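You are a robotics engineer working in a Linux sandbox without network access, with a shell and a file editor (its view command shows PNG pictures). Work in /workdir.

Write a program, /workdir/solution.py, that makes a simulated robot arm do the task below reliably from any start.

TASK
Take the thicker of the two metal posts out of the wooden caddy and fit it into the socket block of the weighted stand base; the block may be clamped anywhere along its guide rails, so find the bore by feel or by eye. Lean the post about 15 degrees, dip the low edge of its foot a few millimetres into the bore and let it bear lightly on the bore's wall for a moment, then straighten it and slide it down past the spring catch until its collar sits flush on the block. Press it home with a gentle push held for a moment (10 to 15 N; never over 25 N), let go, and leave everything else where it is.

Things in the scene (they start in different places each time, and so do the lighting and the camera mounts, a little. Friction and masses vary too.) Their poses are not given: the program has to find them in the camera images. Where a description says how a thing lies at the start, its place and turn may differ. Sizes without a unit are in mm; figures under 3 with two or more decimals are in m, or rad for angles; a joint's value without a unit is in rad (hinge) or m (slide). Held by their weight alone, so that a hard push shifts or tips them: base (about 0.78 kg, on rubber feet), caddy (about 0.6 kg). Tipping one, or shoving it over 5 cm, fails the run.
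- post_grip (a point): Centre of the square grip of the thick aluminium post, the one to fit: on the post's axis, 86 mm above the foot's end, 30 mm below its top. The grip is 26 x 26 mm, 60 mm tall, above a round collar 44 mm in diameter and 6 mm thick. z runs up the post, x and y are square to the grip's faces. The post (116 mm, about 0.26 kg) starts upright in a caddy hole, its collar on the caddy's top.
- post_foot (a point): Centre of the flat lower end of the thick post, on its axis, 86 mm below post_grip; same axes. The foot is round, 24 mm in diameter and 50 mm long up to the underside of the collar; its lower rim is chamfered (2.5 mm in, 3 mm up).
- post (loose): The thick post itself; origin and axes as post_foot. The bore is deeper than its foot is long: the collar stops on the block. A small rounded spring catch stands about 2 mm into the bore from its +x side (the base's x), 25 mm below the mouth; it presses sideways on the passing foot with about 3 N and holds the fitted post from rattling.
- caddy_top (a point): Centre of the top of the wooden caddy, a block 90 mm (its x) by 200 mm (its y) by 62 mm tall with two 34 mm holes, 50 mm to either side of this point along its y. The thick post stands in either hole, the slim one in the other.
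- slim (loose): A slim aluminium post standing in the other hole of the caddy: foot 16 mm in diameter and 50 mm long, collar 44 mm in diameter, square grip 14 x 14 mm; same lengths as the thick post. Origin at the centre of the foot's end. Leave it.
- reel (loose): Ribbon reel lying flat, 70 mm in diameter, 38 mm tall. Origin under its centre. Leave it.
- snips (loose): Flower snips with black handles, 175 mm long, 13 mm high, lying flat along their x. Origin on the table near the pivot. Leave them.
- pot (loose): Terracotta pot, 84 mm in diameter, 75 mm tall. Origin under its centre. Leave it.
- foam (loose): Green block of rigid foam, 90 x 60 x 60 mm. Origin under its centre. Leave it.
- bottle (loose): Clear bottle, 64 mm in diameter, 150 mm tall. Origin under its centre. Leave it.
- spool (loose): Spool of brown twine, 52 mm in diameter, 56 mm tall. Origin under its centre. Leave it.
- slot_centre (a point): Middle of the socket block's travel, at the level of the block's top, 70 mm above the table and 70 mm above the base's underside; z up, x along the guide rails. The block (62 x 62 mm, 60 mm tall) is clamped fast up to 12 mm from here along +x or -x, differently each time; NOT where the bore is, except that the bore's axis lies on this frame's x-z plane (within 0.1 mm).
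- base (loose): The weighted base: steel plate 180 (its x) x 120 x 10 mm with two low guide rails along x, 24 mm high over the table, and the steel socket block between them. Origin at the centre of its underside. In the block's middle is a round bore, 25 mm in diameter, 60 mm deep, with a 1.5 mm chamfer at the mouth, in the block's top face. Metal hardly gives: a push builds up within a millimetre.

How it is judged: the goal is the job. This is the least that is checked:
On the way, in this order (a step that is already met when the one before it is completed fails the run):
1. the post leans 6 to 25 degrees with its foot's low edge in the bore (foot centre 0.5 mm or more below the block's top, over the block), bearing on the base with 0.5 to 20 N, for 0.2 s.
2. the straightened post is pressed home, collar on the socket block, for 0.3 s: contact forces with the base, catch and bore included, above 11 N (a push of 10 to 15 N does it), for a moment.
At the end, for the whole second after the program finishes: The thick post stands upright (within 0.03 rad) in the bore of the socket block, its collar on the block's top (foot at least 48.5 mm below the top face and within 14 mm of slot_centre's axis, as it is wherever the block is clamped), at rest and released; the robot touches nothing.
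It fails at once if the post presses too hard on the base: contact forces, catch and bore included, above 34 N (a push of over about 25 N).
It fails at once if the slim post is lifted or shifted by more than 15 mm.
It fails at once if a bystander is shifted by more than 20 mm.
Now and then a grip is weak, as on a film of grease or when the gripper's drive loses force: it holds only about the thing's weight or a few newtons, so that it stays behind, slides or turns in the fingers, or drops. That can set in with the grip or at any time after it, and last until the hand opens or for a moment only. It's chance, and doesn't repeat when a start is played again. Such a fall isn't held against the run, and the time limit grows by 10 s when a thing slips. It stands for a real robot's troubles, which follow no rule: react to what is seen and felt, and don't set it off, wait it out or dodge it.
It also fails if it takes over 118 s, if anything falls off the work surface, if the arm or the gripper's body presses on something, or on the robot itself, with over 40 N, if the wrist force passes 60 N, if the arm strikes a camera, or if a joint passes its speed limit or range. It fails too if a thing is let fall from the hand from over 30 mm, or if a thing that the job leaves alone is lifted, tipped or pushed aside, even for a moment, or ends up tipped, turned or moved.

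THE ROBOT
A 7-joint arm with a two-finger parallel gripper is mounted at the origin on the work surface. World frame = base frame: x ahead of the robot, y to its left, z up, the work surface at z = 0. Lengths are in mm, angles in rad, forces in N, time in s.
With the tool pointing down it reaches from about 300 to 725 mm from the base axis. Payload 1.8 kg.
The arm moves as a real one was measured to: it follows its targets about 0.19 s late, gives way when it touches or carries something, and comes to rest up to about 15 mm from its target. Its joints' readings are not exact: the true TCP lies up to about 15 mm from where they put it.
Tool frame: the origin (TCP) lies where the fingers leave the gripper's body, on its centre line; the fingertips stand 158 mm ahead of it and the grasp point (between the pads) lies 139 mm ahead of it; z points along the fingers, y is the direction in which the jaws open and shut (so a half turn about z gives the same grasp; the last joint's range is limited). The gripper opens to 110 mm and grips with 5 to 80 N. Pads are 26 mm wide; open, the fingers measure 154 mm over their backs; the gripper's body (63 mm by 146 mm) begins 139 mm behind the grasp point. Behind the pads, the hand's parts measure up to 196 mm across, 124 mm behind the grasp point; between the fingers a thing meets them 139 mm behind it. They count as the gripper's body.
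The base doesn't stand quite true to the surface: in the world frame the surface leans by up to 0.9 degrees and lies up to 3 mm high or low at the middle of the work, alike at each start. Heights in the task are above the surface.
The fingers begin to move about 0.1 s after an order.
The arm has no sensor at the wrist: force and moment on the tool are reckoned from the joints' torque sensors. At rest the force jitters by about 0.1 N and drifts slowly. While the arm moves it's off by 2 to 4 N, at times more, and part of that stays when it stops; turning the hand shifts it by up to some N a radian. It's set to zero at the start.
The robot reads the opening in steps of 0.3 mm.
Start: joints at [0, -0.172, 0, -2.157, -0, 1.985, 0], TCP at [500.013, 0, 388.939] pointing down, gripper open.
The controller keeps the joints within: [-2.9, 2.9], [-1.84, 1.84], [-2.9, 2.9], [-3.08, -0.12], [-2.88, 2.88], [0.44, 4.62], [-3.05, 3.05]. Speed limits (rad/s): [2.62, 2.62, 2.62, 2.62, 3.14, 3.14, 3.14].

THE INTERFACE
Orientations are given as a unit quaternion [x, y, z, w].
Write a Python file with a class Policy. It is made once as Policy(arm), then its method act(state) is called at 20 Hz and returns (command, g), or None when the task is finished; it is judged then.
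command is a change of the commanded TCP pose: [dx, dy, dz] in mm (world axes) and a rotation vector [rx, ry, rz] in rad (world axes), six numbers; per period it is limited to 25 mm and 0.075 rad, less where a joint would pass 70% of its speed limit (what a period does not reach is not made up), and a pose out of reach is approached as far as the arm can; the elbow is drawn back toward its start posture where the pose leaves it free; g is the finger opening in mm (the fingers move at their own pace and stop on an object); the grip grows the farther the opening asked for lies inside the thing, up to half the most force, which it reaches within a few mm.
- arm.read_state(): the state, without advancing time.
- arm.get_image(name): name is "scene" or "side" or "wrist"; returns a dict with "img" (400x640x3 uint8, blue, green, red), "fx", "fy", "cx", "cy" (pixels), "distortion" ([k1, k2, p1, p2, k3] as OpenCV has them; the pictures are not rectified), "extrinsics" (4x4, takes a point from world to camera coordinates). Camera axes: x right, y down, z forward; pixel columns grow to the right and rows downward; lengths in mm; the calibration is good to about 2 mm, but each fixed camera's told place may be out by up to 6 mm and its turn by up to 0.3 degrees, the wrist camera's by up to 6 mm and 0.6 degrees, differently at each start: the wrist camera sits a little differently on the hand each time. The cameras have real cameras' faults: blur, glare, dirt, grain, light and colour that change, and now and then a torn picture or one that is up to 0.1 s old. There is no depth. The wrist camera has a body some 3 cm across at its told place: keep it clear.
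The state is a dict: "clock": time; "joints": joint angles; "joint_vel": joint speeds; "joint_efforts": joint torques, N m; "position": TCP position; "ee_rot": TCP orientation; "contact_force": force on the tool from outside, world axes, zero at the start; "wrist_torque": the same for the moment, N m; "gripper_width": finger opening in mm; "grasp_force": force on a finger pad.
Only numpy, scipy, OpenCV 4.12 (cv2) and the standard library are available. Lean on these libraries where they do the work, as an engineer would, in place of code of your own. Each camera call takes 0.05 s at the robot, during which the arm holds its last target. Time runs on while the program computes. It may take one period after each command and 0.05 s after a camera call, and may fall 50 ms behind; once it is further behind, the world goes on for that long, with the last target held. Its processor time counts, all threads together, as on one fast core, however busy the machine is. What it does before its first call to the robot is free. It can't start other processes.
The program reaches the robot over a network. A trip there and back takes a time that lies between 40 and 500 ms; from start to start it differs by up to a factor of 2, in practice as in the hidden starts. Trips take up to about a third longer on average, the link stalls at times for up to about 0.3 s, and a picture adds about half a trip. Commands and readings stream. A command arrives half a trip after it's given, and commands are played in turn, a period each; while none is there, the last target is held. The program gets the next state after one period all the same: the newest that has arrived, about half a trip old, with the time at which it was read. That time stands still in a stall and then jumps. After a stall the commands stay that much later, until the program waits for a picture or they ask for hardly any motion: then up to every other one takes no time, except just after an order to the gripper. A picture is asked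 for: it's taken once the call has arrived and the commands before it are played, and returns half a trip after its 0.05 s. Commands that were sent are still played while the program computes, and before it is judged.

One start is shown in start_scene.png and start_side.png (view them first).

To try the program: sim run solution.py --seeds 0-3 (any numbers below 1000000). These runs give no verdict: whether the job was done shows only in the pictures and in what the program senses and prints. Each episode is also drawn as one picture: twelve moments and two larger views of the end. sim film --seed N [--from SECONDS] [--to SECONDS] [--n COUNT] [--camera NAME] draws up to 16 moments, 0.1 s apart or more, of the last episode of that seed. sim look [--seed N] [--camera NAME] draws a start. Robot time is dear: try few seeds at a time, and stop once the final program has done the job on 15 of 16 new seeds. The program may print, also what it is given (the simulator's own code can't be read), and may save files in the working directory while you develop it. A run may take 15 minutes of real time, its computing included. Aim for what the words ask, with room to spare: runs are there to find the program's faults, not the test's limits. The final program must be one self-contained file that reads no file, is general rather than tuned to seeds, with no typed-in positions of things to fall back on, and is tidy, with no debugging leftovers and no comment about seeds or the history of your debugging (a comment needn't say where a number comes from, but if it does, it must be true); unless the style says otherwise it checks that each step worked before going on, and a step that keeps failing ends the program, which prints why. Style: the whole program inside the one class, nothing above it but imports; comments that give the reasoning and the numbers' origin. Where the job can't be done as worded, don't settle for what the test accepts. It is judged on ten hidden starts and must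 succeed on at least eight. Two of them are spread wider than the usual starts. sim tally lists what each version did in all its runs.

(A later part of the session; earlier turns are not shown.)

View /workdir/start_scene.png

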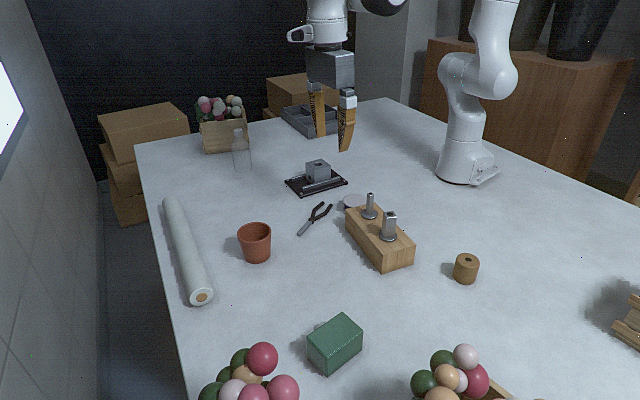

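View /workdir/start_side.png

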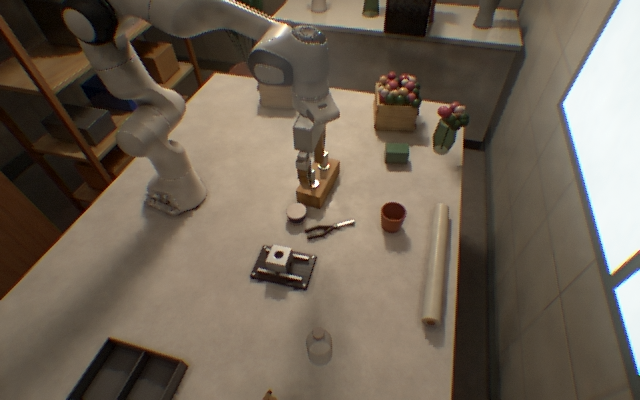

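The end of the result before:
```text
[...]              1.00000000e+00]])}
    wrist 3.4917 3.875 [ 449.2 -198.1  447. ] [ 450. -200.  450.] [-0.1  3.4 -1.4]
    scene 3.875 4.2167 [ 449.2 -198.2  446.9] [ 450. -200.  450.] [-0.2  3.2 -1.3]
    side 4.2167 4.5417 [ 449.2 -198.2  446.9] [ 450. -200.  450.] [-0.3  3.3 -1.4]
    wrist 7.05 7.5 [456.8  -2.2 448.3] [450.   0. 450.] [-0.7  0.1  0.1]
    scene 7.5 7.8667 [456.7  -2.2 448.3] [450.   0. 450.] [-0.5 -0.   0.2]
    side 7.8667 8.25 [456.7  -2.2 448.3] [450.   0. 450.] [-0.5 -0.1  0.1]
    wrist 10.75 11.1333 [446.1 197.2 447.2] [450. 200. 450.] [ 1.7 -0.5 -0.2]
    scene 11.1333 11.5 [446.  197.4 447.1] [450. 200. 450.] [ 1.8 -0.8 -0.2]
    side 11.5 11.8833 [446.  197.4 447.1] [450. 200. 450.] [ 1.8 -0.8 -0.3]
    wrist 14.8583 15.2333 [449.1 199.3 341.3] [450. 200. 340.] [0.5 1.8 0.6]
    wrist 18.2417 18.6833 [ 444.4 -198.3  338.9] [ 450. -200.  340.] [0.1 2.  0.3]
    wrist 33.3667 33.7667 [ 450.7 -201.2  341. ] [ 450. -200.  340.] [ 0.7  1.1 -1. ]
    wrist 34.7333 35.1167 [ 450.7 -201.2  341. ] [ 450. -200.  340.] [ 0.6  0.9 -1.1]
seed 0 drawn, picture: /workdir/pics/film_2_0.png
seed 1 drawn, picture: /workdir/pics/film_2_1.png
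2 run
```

```bash
cd /workdir; python3 -c "import matplotlib; print(matplotlib.__version__)"; cat > dev/v1.py <<'E'
import pickle,glob,numpy as np,cv2
from scipy.spatial.transform import Rotation as R
np.set_printoptions(precision=3,suppress=True,linewidth=200)
rows=[]
for f in sorted(glob.glob('data/probe*')):
    log,imgs=pickle.load(open(f,'rb'))
    w=[i for i in imgs if i[0]=='wrist']
    for n,im,st in imgs[:2]: print(n,{k:v for k,v in im.items() if k!='img'},np.linalg.inv(im['extrinsics'])[:3,3])
    for n,im,st in w:
        T=np.eye(4);T[:3,:3]=R.from_quat(st['ee_rot']).as_matrix();T[:3,3]=st['position']
        C=np.linalg.inv(T)@np.linalg.inv(im['extrinsics']); print(C[:3,3],R.from_matrix(C[:3,:3]).as_rotvec(), (R.from_quat(st['ee_rot'])*R.from_quat([1,0,0,0]).inv()).as_rotvec(),st['gripper_width'])
    rows+= [np.hstack([i[1]['img'] for i in w[1:4]]),np.hstack([i[1]['img'] for i in w[4:7]])]
print(C)
cv2.imwrite('a.png',np.vstack(rows))
for st,p,q in log[-340:-50:3]:
    print(round(st['clock'],2),p,st['position']-p,st['contact_force'],(R.from_quat(st['ee_rot'])*R.from_quat(q).inv()).as_rotvec())
E
python3 dev/v1.py
```

View /workdir/a.png

```text
scene {'fx': 366.18, 'fy': 366.23, 'cx': 321.49, 'cy': 195.12, 'distortion': array([-0.033,  0.037,  0.   , -0.   , -0.013]), 'extrinsics': array([[  -0.871,    0.492,   -0.005,  445.273],
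       [   0.267,    0.465,   -0.844,  -77.022],
       [  -0.413,   -0.736,   -0.536, 1290.161],
       [   0.   ,    0.   ,    0.   ,    1.   ]])} [941.249 766.163 629.096]
side {'fx': 359.50000000000006, 'fy': 359.11111111111114, 'cx': 327.5388888888889, 'cy': 200.0, 'distortion': array([-0.055,  0.064,  0.   , -0.   , -0.021]), 'extrinsics': array([[   0.966,    0.26 ,   -0.007, -510.607],
       [   0.197,   -0.746,   -0.636,  -38.538],
       [  -0.17 ,    0.612,   -0.772, 1304.131],
       [   0.   ,    0.   ,    0.   ,    1.   ]])} [ 722.605 -694.748  978.841]
[ 66.229  -2.668 -63.981] [-0.16  -0.161  1.565] [-0.     0.002  0.   ] 110.432
[ 66.246  -2.699 -64.036] [-0.158 -0.161  1.565] [-0.001 -0.011 -0.016] 109.888
[ 66.281  -2.582 -63.95 ] [-0.161 -0.159  1.565] [-0.007  0.001  0.013] 109.888
[ 66.246  -2.622 -64.055] [-0.161 -0.158  1.565] [0.003 0.006 0.01 ] 109.888
[ 66.236  -2.664 -63.965] [-0.16  -0.161  1.565] [0.007 0.02  0.008] 109.888
[ 66.211  -2.618 -64.049] [-0.16  -0.16   1.565] [-0.011  0.014 -0.011] 109.888
[ 66.231  -2.671 -63.981] [-0.16  -0.161  1.565] [-0.014  0.011 -0.011] 26.112
[ 66.229  -2.666 -63.984] [-0.16  -0.16   1.565] [-0.014  0.011 -0.011] 0.544
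scene {'fx': 366.18, 'fy': 366.23, 'cx': 321.49, 'cy': 195.12, 'distortion': array([-0.033,  0.037,  0.   , -0.   , -0.013]), 'extrinsics': array([[  -0.888,    0.459,   -0.031,  479.375],
       [   0.272,    0.47 ,   -0.84 ,  -93.467],
       [  -0.371,   -0.754,   -0.542, 1277.856],
       [   0.   ,    0.   ,    0.   ,    1.   ]])} [925.398 786.914 629.172]
side {'fx': 359.50000000000006, 'fy': 359.11111111111114, 'cx': 327.5388888888889, 'cy': 200.0, 'distortion': array([-0.055,  0.064,  0.   , -0.   , -0.021]), 'extrinsics': array([[   0.954,    0.3  ,   -0.003, -492.654],
       [   0.226,   -0.725,   -0.65 ,  -39.004],
       [  -0.197,    0.62 ,   -0.76 , 1318.566],
       [   0.   ,    0.   ,    0.   ,    1.   ]])} [ 739.11  -697.364  974.805]
[ 66.227  -2.664 -63.989] [-0.16  -0.161  1.565] [0.    0.002 0.   ] 110.432
[ 66.248  -2.705 -64.04 ] [-0.158 -0.161  1.565] [-0.001 -0.011 -0.016] 109.888
[ 66.276  -2.587 -63.96 ] [-0.161 -0.159  1.565] [-0.007  0.001  0.013] 109.888
[ 66.247  -2.621 -64.047] [-0.161 -0.159  1.565] [0.003 0.006 0.01 ] 109.888
[ 66.234  -2.66  -63.968] [-0.16  -0.161  1.565] [0.007 0.02  0.008] 109.888
[ 66.21   -2.624 -64.073] [-0.16  -0.16   1.565] [-0.011  0.014 -0.011] 109.888
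[ 66.229  -2.662 -63.99 ] [-0.16  -0.16   1.565] [-0.014  0.011 -0.011] 26.112
[ 66.229  -2.664 -63.987] [-0.16  -0.161  1.565] [-0.014  0.011 -0.011] 0.544
[[  0.     -0.979  -0.203  66.229]
 [  1.      0.     -0.     -2.664]
 [  0.     -0.203   0.979 -63.987]
 [  0.      0.      0.      1.   ]]
16.93 [ 450.    -182.812  340.   ] [  1.482 113.215  -1.725] [ 0.455  1.732 -0.553] [ 0.008  0.017 -0.025]
17.11 [ 450.  -197.1  340. ] [-5.157 80.614 -1.43 ] [ 0.124  1.864 -0.114] [ 0.014  0.008 -0.024]
17.22 [ 450. -200.  340.] [-7.492 59.558 -0.388] [-0.193  2.691  0.107] [ 0.016  0.004 -0.024]
17.41 [ 450. -200.  340.] [-8.566 25.483  0.408] [ 0.363  1.076 -0.371] [ 0.011  0.002 -0.021]
17.52 [ 450. -200.  340.] [-8.171 12.392  0.042] [ 0.737  0.879 -0.049] [ 0.006  0.004 -0.019]
17.7 [ 450. -200.  340.] [-6.937  1.823 -1.206] [ 0.141  2.067 -0.517] [ 0.001  0.008 -0.017]
17.79 [ 450. -200.  340.] [-6.278  1.043 -1.623] [0.128 2.812 0.022] [-0.001  0.009 -0.016]
18.01 [ 450. -200.  340.] [-5.245  2.425 -1.571] [-0.288  2.536  0.084] [-0.005  0.011 -0.012]
18.16 [ 450. -200.  340.] [-5.255  2.419 -1.255] [-0.155  2.119  0.151] [-0.008  0.011 -0.011]
18.73 [ 450.5 -200.   340. ] [-6.115  1.691 -1.157] [0.186 1.726 0.245] [-0.011  0.013 -0.011]
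18.88 [ 451.25 -200.    340.  ] [-6.886  1.648 -1.209] [0.169 1.794 0.275] [-0.011  0.013 -0.011]
18.99 [ 452. -200.  340.] [-7.635  1.654 -1.221] [0.223 1.758 0.327] [-0.011  0.013 -0.011]
19.18 [ 452.75 -200.    340.  ] [-8.101  1.86  -1.186] [-0.149  1.368  0.407] [-0.011  0.013 -0.011]
19.31 [ 453.5 -200.   340. ] [-8.368  1.954 -1.141] [0.179 1.175 0.282] [-0.011  0.013 -0.011]
19.48 [ 454.25 -200.    340.  ] [-8.273  1.98  -1.143] [0.006 0.662 0.118] [-0.011  0.013 -0.011]
19.63 [ 455. -200.  340.] [-8.322  1.938 -1.201] [-0.362  0.793  0.088] [-0.011  0.013 -0.011]
19.78 [ 455.75 -200.    340.  ] [-8.416  1.91  -1.23 ] [-0.789  0.463  0.187] [-0.011  0.013 -0.011]
19.93 [ 456.5 -200.   340. ] [-8.479  1.907 -1.21 ] [-0.779  0.331 -0.182] [-0.011  0.013 -0.011]
20.05 [ 457.25 -200.    340.  ] [-8.6    1.908 -1.208] [-1.03   0.226 -0.072] [-0.011  0.013 -0.011]
20.23 [ 457.5 -200.   340. ] [-7.919  1.892 -1.215] [-1.145  0.296 -0.252] [-0.012  0.013 -0.011]
20.38 [ 457.5 -200.   340. ] [-7.2    1.876 -1.232] [-1.196  0.24  -0.389] [-0.012  0.013 -0.011]
20.53 [ 457.5 -200.   340. ] [-6.396  1.86  -1.248] [-0.922  0.051 -0.327] [-0.012  0.013 -0.011]
20.65 [ 457.5 -200.   340. ] [-5.948  1.832 -1.288] [-0.842 -0.216 -0.155] [-0.012  0.013 -0.011]
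20.82 [ 457.5 -200.   340. ] [-5.733  1.756 -1.375] [-1.    -0.372  0.049] [-0.012  0.013 -0.011]
20.98 [ 456.75 -200.    340.  ] [-4.973  1.692 -1.368] [-0.87  -0.33  -0.003] [-0.012  0.013 -0.011]
21.09 [ 456. -200.  340.] [-4.233  1.676 -1.347] [-0.941 -0.319  0.019] [-0.012  0.013 -0.011]
21.28 [ 455.25 -200.    340.  ] [-3.496  1.66  -1.308] [-0.863 -0.349  0.034] [-0.012  0.013 -0.011]
21.42 [ 454.5 -200.   340. ] [-2.809  1.521 -1.27 ] [-0.784 -0.222  0.168] [-0.012  0.013 -0.011]
21.58 [ 453.75 -200.    340.  ] [-2.213  1.182 -1.229] [-0.422 -0.065  0.114] [-0.012  0.013 -0.011]
21.72 [ 453. -200.  340.] [-1.588  0.899 -1.197] [-0.577 -0.01   0.038] [-0.013  0.013 -0.011]
21.88 [ 452.25 -200.    340.  ] [-0.982  0.581 -1.158] [-0.253  0.312  0.211] [-0.013  0.013 -0.011]
22.0 [ 451.5 -200.   340. ] [-0.328  0.37  -1.142] [-0.324  0.102  0.116] [-0.013  0.013 -0.011]
22.16 [ 450.75 -200.    340.  ] [ 0.29   0.081 -1.115] [-0.149  0.273  0.082] [-0.013  0.013 -0.011]
22.32 [ 450. -200.  340.] [ 0.907 -0.216 -1.089] [-0.035  0.17   0.144] [-0.013  0.013 -0.011]
22.48 [ 450. -200.  340.] [ 0.769 -0.522 -1.066] [0.085 0.498 0.163] [-0.013  0.013 -0.011]
22.63 [ 450. -200.  340.] [ 0.639 -0.812 -1.047] [-0.105  0.503  0.323] [-0.013  0.013 -0.011]
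22.76 [ 450. -200.  340.] [ 0.534 -1.043 -1.029] [0.18  0.483 0.37 ] [-0.013  0.013 -0.011]
22.92 [ 450. -200.  340.] [ 0.471 -1.18  -1.014] [0.228 0.689 0.401] [-0.013  0.013 -0.011]
23.07 [ 450.   -199.75  340.  ] [ 0.483 -1.4   -0.996] [0.186 0.934 0.574] [-0.013  0.013 -0.011]
23.23 [ 450. -199.  340.] [ 0.498 -2.115 -0.978] [0.259 0.713 0.532] [-0.013  0.013 -0.011]
23.33 [ 450.   -198.25  340.  ] [ 0.497 -2.862 -0.973] [0.2   0.747 0.61 ] [-0.013  0.013 -0.011]
23.53 [ 450.  -197.5  340. ] [ 0.541 -3.508 -0.952] [0.187 0.656 0.429] [-0.013  0.013 -0.011]
23.62 [ 450.   -196.75  340.  ] [ 0.645 -4.019 -0.951] [0.168 0.563 0.532] [-0.013  0.013 -0.011]
23.82 [ 450. -196.  340.] [ 1.034 -3.892 -0.929] [0.244 0.04  0.591] [-0.013  0.013 -0.01 ]
23.98 [ 450.   -195.25  340.  ] [ 1.33  -3.959 -0.923] [ 0.402 -0.191  0.236] [-0.013  0.013 -0.009]
24.12 [ 450.  -194.5  340. ] [ 1.575 -4.154 -0.911] [ 0.276 -0.484  0.011] [-0.013  0.013 -0.008]
24.27 [ 450.   -193.75  340.  ] [ 1.841 -4.293 -0.904] [-0.078 -0.443  0.527] [-0.013  0.013 -0.007]
24.38 [ 450. -193.  340.] [ 2.03  -4.608 -0.903] [-0.189 -0.309  0.104] [-0.013  0.013 -0.007]
24.55 [ 450.  -192.5  340. ] [ 2.317 -4.448 -0.893] [ 0.006 -0.474  0.012] [-0.012  0.013 -0.006]
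24.73 [ 450.  -192.5  340. ] [ 2.587 -3.733 -0.934] [-0.024 -0.394  0.395] [-0.012  0.013 -0.005]
24.87 [ 450.  -192.5  340. ] [ 2.738 -3.149 -1.066] [-0.021 -0.685  0.515] [-0.012  0.013 -0.004]
25.03 [ 450.  -192.5  340. ] [ 2.871 -2.55  -1.222] [ 0.302 -0.632  0.271] [-0.012  0.013 -0.003]
25.13 [ 450.  -192.5  340. ] [ 2.893 -2.429 -1.259] [ 0.146 -0.455  0.381] [-0.012  0.013 -0.003]
25.29 [ 450. -193.  340.] [ 2.867 -1.983 -1.256] [ 0.438 -0.453  0.416] [-0.012  0.013 -0.003]
25.47 [ 450.   -193.75  340.  ] [ 2.838 -1.293 -1.26 ] [ 0.223 -0.422  0.383] [-0.012  0.013 -0.003]
25.62 [ 450.  -194.5  340. ] [ 2.843 -0.534 -1.257] [ 0.37  -0.455  0.365] [-0.012  0.013 -0.003]
25.77 [ 450.   -195.25  340.  ] [ 2.779  0.067 -1.254] [ 0.514 -0.148  0.494] [-0.012  0.013 -0.004]
25.88 [ 450. -196.  340.] [ 2.61   0.429 -1.255] [0.458 0.176 0.33 ] [-0.012  0.013 -0.005]
26.06 [ 450.   -196.75  340.  ] [ 2.286  0.424 -1.253] [1.14  0.212 0.111] [-0.012  0.013 -0.006]
26.22 [ 450.  -197.5  340. ] [ 2.008  0.543 -1.257] [ 0.823  0.781 -0.019] [-0.012  0.013 -0.008]
26.38 [ 450.   -198.25  340.  ] [ 1.741  0.677 -1.253] [0.979 0.905 0.035] [-0.012  0.013 -0.009]
26.52 [ 450. -199.  340.] [ 1.514  0.909 -1.253] [ 1.04   0.889 -0.266] [-0.012  0.013 -0.01 ]
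26.68 [ 450.   -199.75  340.  ] [ 1.25   1.058 -1.254] [1.179 0.996 0.016] [-0.012  0.013 -0.011]
26.8 [ 450. -200.  340.] [ 1.042  0.838 -1.253] [1.04  0.739 0.096] [-0.012  0.013 -0.012]
26.98 [ 450. -200.  340.] [ 0.693  0.054 -1.253] [ 1.065  1.01  -0.256] [-0.012  0.013 -0.012]
27.13 [ 450. -200.  340.] [ 0.421 -0.561 -1.252] [ 1.333  0.852 -0.252] [-0.012  0.013 -0.012]
27.28 [ 450. -200.  340.] [ 0.247 -0.954 -1.255] [ 1.205  0.791 -0.471] [-0.012  0.013 -0.012]
27.43 [ 450. -200.  340.] [ 0.219 -1.014 -1.248] [ 1.205  0.918 -0.469] [-0.012  0.014 -0.012]
27.57 [ 450.   -200.    340.75] [ 0.25  -0.951 -1.996] [ 1.238  0.926 -0.466] [-0.012  0.014 -0.012]
27.68 [ 450.  -200.   341.5] [ 0.259 -0.926 -2.745] [ 1.064  0.846 -0.427] [-0.012  0.014 -0.011]
27.82 [ 450.   -200.    342.25] [ 0.258 -0.928 -3.497] [ 1.196  0.926 -0.413] [-0.012  0.014 -0.011]
28.02 [ 450. -200.  343.] [ 0.243 -0.961 -4.242] [ 1.214  1.013 -0.533] [-0.012  0.014 -0.011]
28.17 [ 450.   -200.    343.75] [ 0.238 -0.973 -4.994] [ 1.261  0.987 -0.485] [-0.012  0.014 -0.011]
28.32 [ 450.  -200.   344.5] [ 0.235 -0.982 -5.739] [ 1.358  0.891 -0.492] [-0.013  0.014 -0.011]
28.47 [ 450.   -200.    345.25] [ 0.231 -0.989 -6.488] [ 1.346  0.938 -0.465] [-0.013  0.014 -0.011]
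28.6 [ 450. -200.  346.] [ 0.228 -0.995 -7.24 ] [ 1.37   0.821 -0.4  ] [-0.013  0.014 -0.011]
28.75 [ 450.   -200.    346.75] [ 0.226 -1.    -7.986] [ 1.423  0.857 -0.511] [-0.013  0.014 -0.011]
28.93 [ 450.  -200.   347.5] [ 0.222 -1.008 -8.655] [ 1.328  0.943 -0.672] [-0.013  0.014 -0.011]
29.05 [ 450.  -200.   347.5] [ 0.278 -1.035 -8.297] [ 1.493  1.033 -0.84 ] [-0.013  0.013 -0.011]
29.23 [ 450.  -200.   347.5] [ 0.486 -1.126 -7.42 ] [ 1.399  0.979 -1.183] [-0.014  0.011 -0.011]
29.37 [ 450.  -200.   347.5] [ 0.632 -1.191 -6.806] [ 0.765  1.195 -1.103] [-0.014  0.01  -0.011]
29.53 [ 450.  -200.   347.5] [ 0.664 -1.206 -6.526] [ 1.024  1.041 -1.135] [-0.015  0.01  -0.011]
29.66 [ 450.   -200.    347.25] [ 0.667 -1.205 -6.269] [ 0.924  1.03  -1.127] [-0.015  0.01  -0.011]
29.79 [ 450.  -200.   346.5] [ 0.666 -1.207 -5.522] [ 0.897  1.055 -1.129] [-0.015  0.01  -0.011]
29.98 [ 450.   -200.    345.75] [ 0.667 -1.204 -4.768] [ 0.776  0.99  -1.159] [-0.015  0.01  -0.011]
30.13 [ 450. -200.  345.] [ 0.665 -1.206 -4.017] [ 0.838  0.989 -1.287] [-0.015  0.01  -0.011]
30.24 [ 450.   -200.    344.25] [ 0.664 -1.206 -3.271] [ 0.829  1.161 -1.266] [-0.015  0.01  -0.011]
30.43 [ 450.  -200.   343.5] [ 0.669 -1.2   -2.517] [ 0.891  0.932 -1.169] [-0.015  0.01  -0.011]
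30.57 [ 450.   -200.    342.75] [ 0.669 -1.198 -1.765] [ 0.932  1.021 -1.212] [-0.015  0.01  -0.011]
30.71 [ 450. -200.  342.] [ 0.671 -1.193 -1.015] [ 0.828  1.095 -1.059] [-0.015  0.01  -0.011]
30.88 [ 450.   -200.    341.25] [ 0.671 -1.194 -0.267] [ 0.93   1.052 -1.025] [-0.014  0.01  -0.011]
31.02 [ 450.  -200.   340.5] [ 0.671 -1.192  0.482] [ 0.731  1.075 -1.288] [-0.014  0.01  -0.011]
31.17 [ 450. -200.  340.] [ 0.673 -1.189  0.989] [ 0.853  1.061 -1.178] [-0.014  0.01  -0.011]
31.32 [ 450. -200.  340.] [ 0.676 -1.189  0.988] [ 0.772  1.111 -1.182] [-0.014  0.01  -0.011]
31.48 [ 450. -200.  340.] [ 0.674 -1.188  0.986] [ 0.844  1.076 -1.12 ] [-0.014  0.01  -0.011]
31.59 [ 450. -200.  340.] [ 0.672 -1.179  0.976] [ 0.773  1.139 -1.08 ] [-0.014  0.01  -0.011]
31.76 [ 450. -200.  340.] [ 0.663 -1.18   0.968] [ 0.892  1.167 -1.115] [-0.014  0.01  -0.011]
Traceback (most recent call last):
  File "<string>", line 1, in <module>
    import matplotlib; print(matplotlib.__version__)
    ^^^^^^^^^^^^^^^^^
ModuleNotFoundError: No module named 'matplotlib'
```

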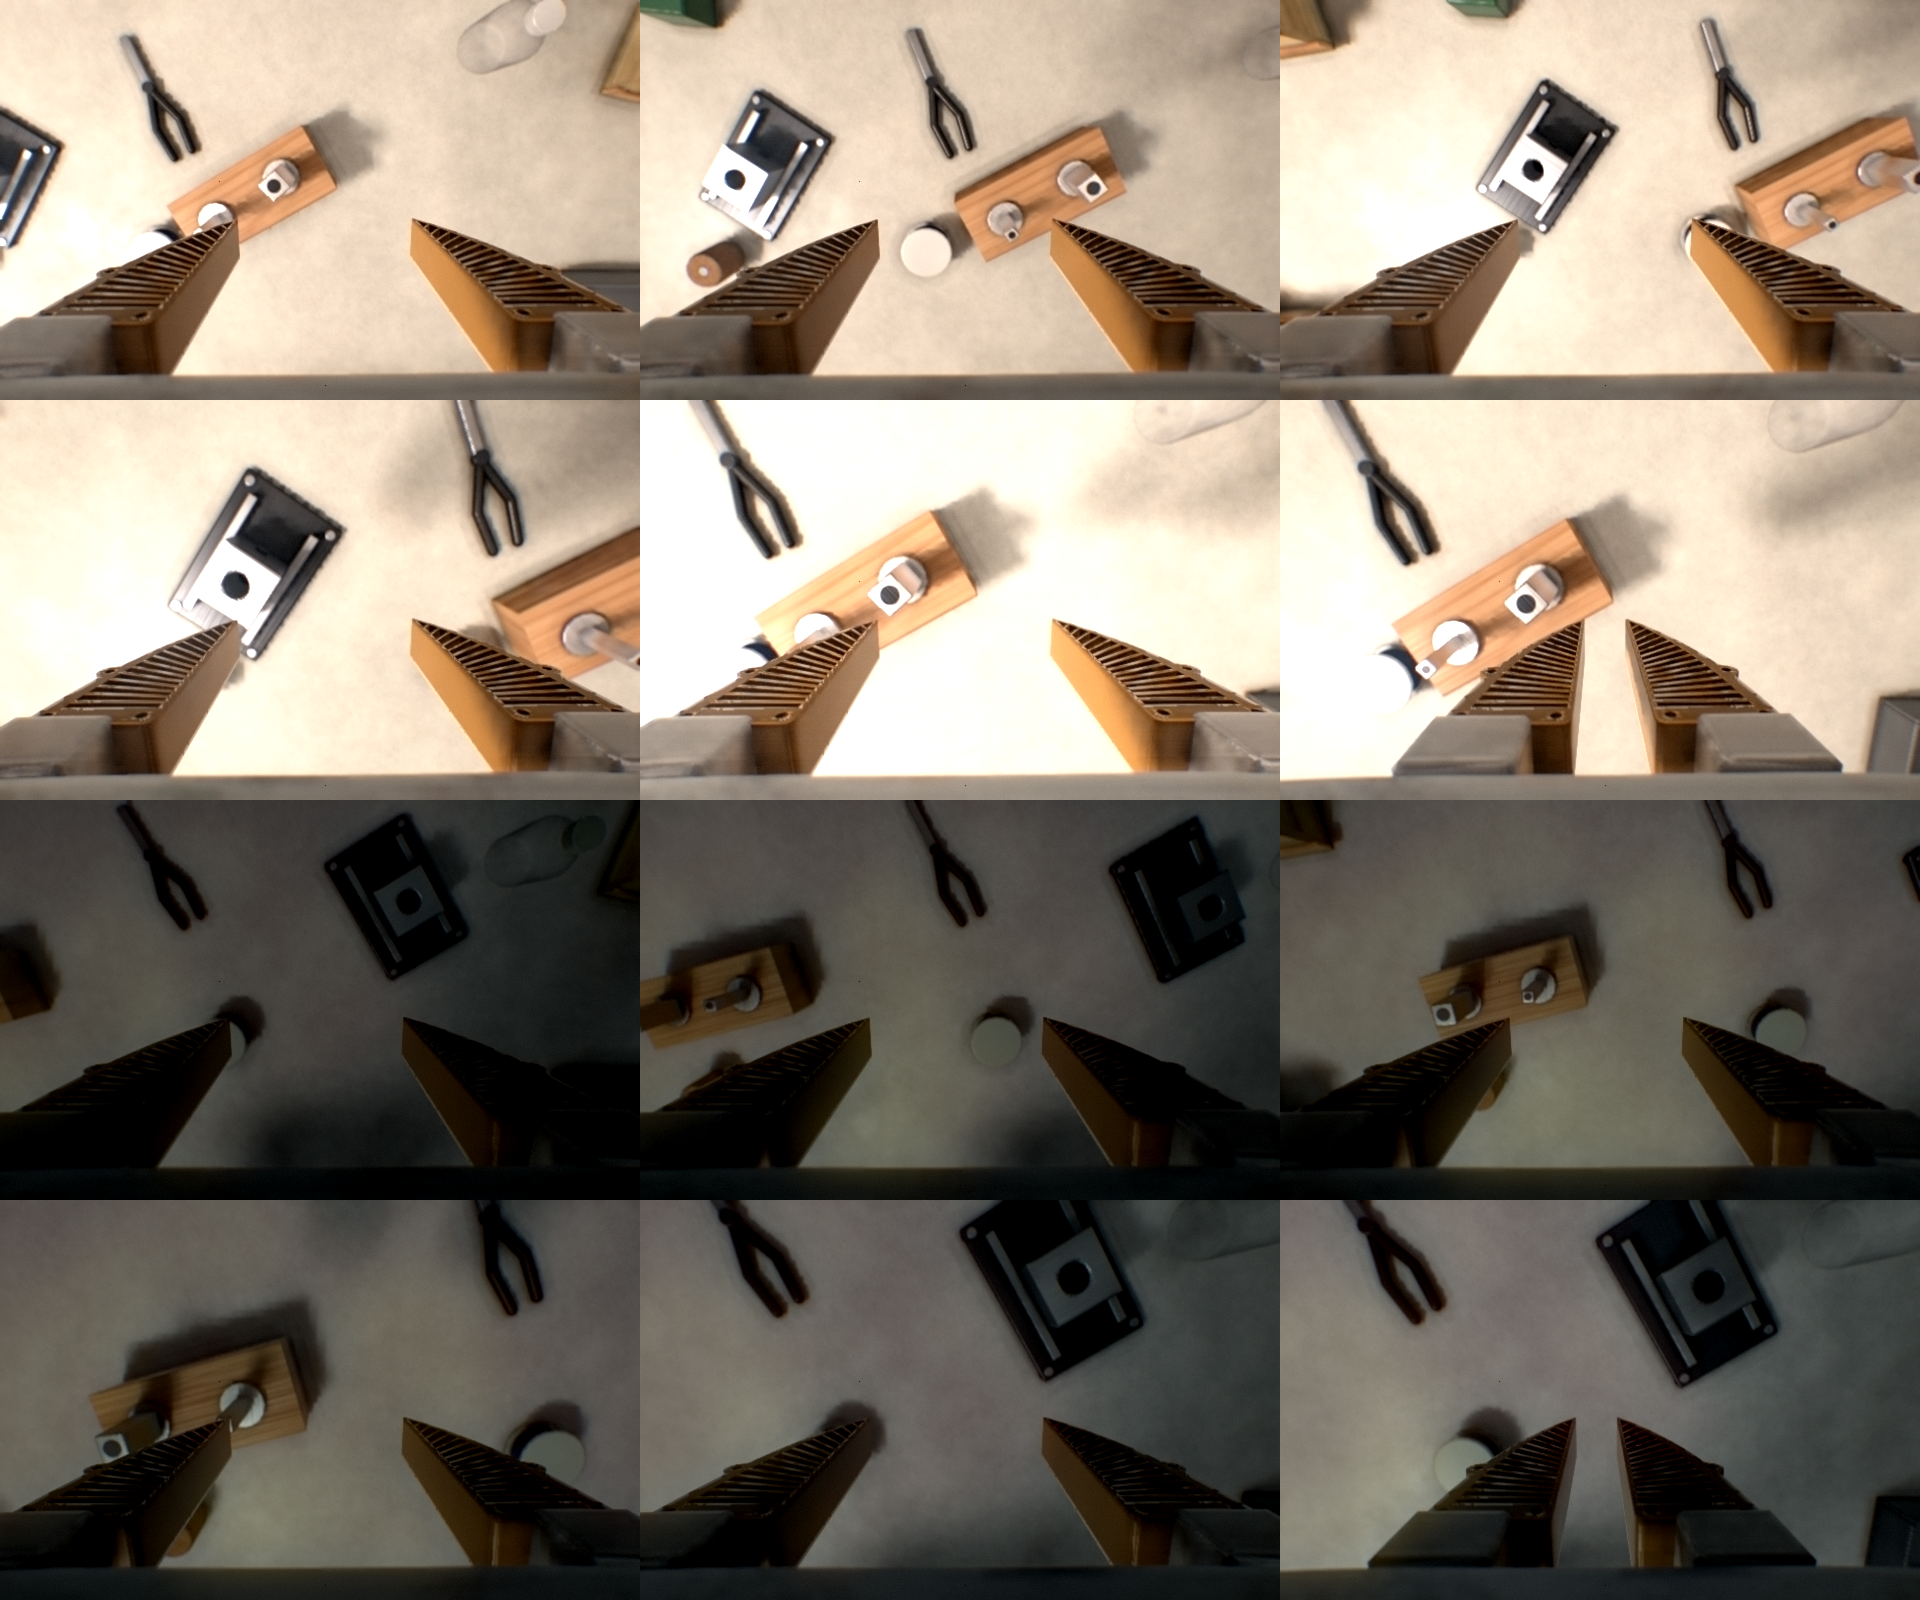

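```bash
cd /workdir; cat > dev/kin.py <<'E'
import numpy as np
from scipy.spatial.transform import Rotation as R
DH=[(0,.333,0),(0,0,-1),(0,.316,1),(.0825,0,1),(-.0825,.384,-1),(0,0,1),(.088,0,1)]
def fk(q,tool=np.eye(4)):
    T=np.eye(4);Z=[];P=[]
    for (a,d,al),t in zip(DH,q):
        al=al*np.pi/2;ca,sa,c,s=np.cos(al),np.sin(al),np.cos(t),np.sin(t)
        T=T@np.array([[c,-s,0,a],[s*ca,c*ca,-sa,-d*sa],[s*sa,c*sa,ca,d*ca],[0,0,0,1]])
        Z.append(T[:3,2]);P.append(T[:3,3])
    T=T@tool
    Z=np.array(Z);P=np.array(P)
    return T,np.vstack([np.cross(Z,T[:3,3]-P).T,Z.T])
def plot(series,fn,h=150,w=1800):
    import cv2
    cols=[(0,0,220),(0,150,0),(220,0,0),(0,0,0),(200,0,200),(0,170,200),(150,150,0)]
    ims=[]
    for name,t,Y in series:
        Y=np.array(Y).reshape(len(t),-1);t=np.array(t);im=np.full((h,w,3),255,np.uint8)
        lo,hi=np.nanmin(Y),np.nanmax(Y)+1e-9
        X=lambda t_:(t_-t[0])/(t[-1]-t[0])*(w-1)
        for k in range(int(t[0])+1,int(t[-1])+1):
            cv2.line(im,(int(X(k)),0),(int(X(k)),h),(225,)*3); cv2.putText(im,str(k),(int(X(k)),h-3),0,.35,(90,)*3)
        y=lambda v:(hi-v)/(hi-lo)*(h-10)+5
        if lo<0<hi: cv2.line(im,(0,int(y(0))),(w,int(y(0))),(170,)*3)
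        for j in range(Y.shape[1]): cv2.polylines(im,[np.int32(np.c_[X(t),y(np.nan_to_num(Y[:,j]))])],False,cols[j%7],1,cv2.LINE_AA)
        cv2.putText(im,f'{name} [{lo:.3g},{hi:.3g}]',(5,14),0,.5,(0,0,0)); im[-1]=0; ims.append(im)
    cv2.imwrite(fn,np.vstack(ims))
E
cat > dev/v2.py <<'E'
import pickle,glob,sys
sys.path.insert(0,'dev')
from kin import *
np.set_printoptions(precision=4,suppress=True,linewidth=200)
log,imgs=pickle.load(open(sorted(glob.glob('data/probe*'))[0],'rb'))
def TT(p,q):
    T=np.eye(4);T[:3,:3]=R.from_quat(q).as_matrix();T[:3,3]=np.array(p)/1000;return T
for i in (0,100,300):
    st=log[i][0]; tool=np.linalg.inv(fk(st['joints'])[0])@TT(st['position'],st['ee_rot']);print(tool)
q=log[0][0]['joints'].copy();q0=np.array([0,-.172,0,-2.157,0,1.985,0]);Q=[]
for st,p,r in log:
    for k in range(5):
        T,J=fk(q,tool);G=TT(p,r);e=np.r_[G[:3,3]-T[:3,3],R.from_matrix(G[:3,:3]@T[:3,:3].T).as_rotvec()]
        Ji=np.linalg.pinv(J);q=q+Ji@e+(np.eye(7)-Ji@J)@(q0-q)*.02
    Q.append(q)
Q=np.array(Q);M=np.array([l[0]['joints'] for l in log]);t=np.arange(len(log))*.05
plot([(f'q{j}',t,np.c_[Q[:,j],M[:,j]]) for j in range(7)]+[(f'q{j}',t[-340:],np.c_[Q[-340:,j],M[-340:,j]]) for j in range(7)],'a.png',h=120)
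E
python3 dev/v2.py
```

View /workdir/a.png

```text
[[ 1.      0.      0.      0.    ]
 [-0.      1.     -0.     -0.    ]
 [-0.      0.      1.      0.1905]
 [ 0.      0.      0.      1.    ]]
[[ 1.      0.      0.      0.    ]
 [-0.      1.     -0.     -0.    ]
 [-0.      0.      1.      0.1905]
 [ 0.      0.      0.      1.    ]]
[[ 1.      0.      0.      0.    ]
 [-0.      1.     -0.     -0.    ]
 [-0.      0.      1.      0.1905]
 [ 0.      0.      0.      1.    ]]
```

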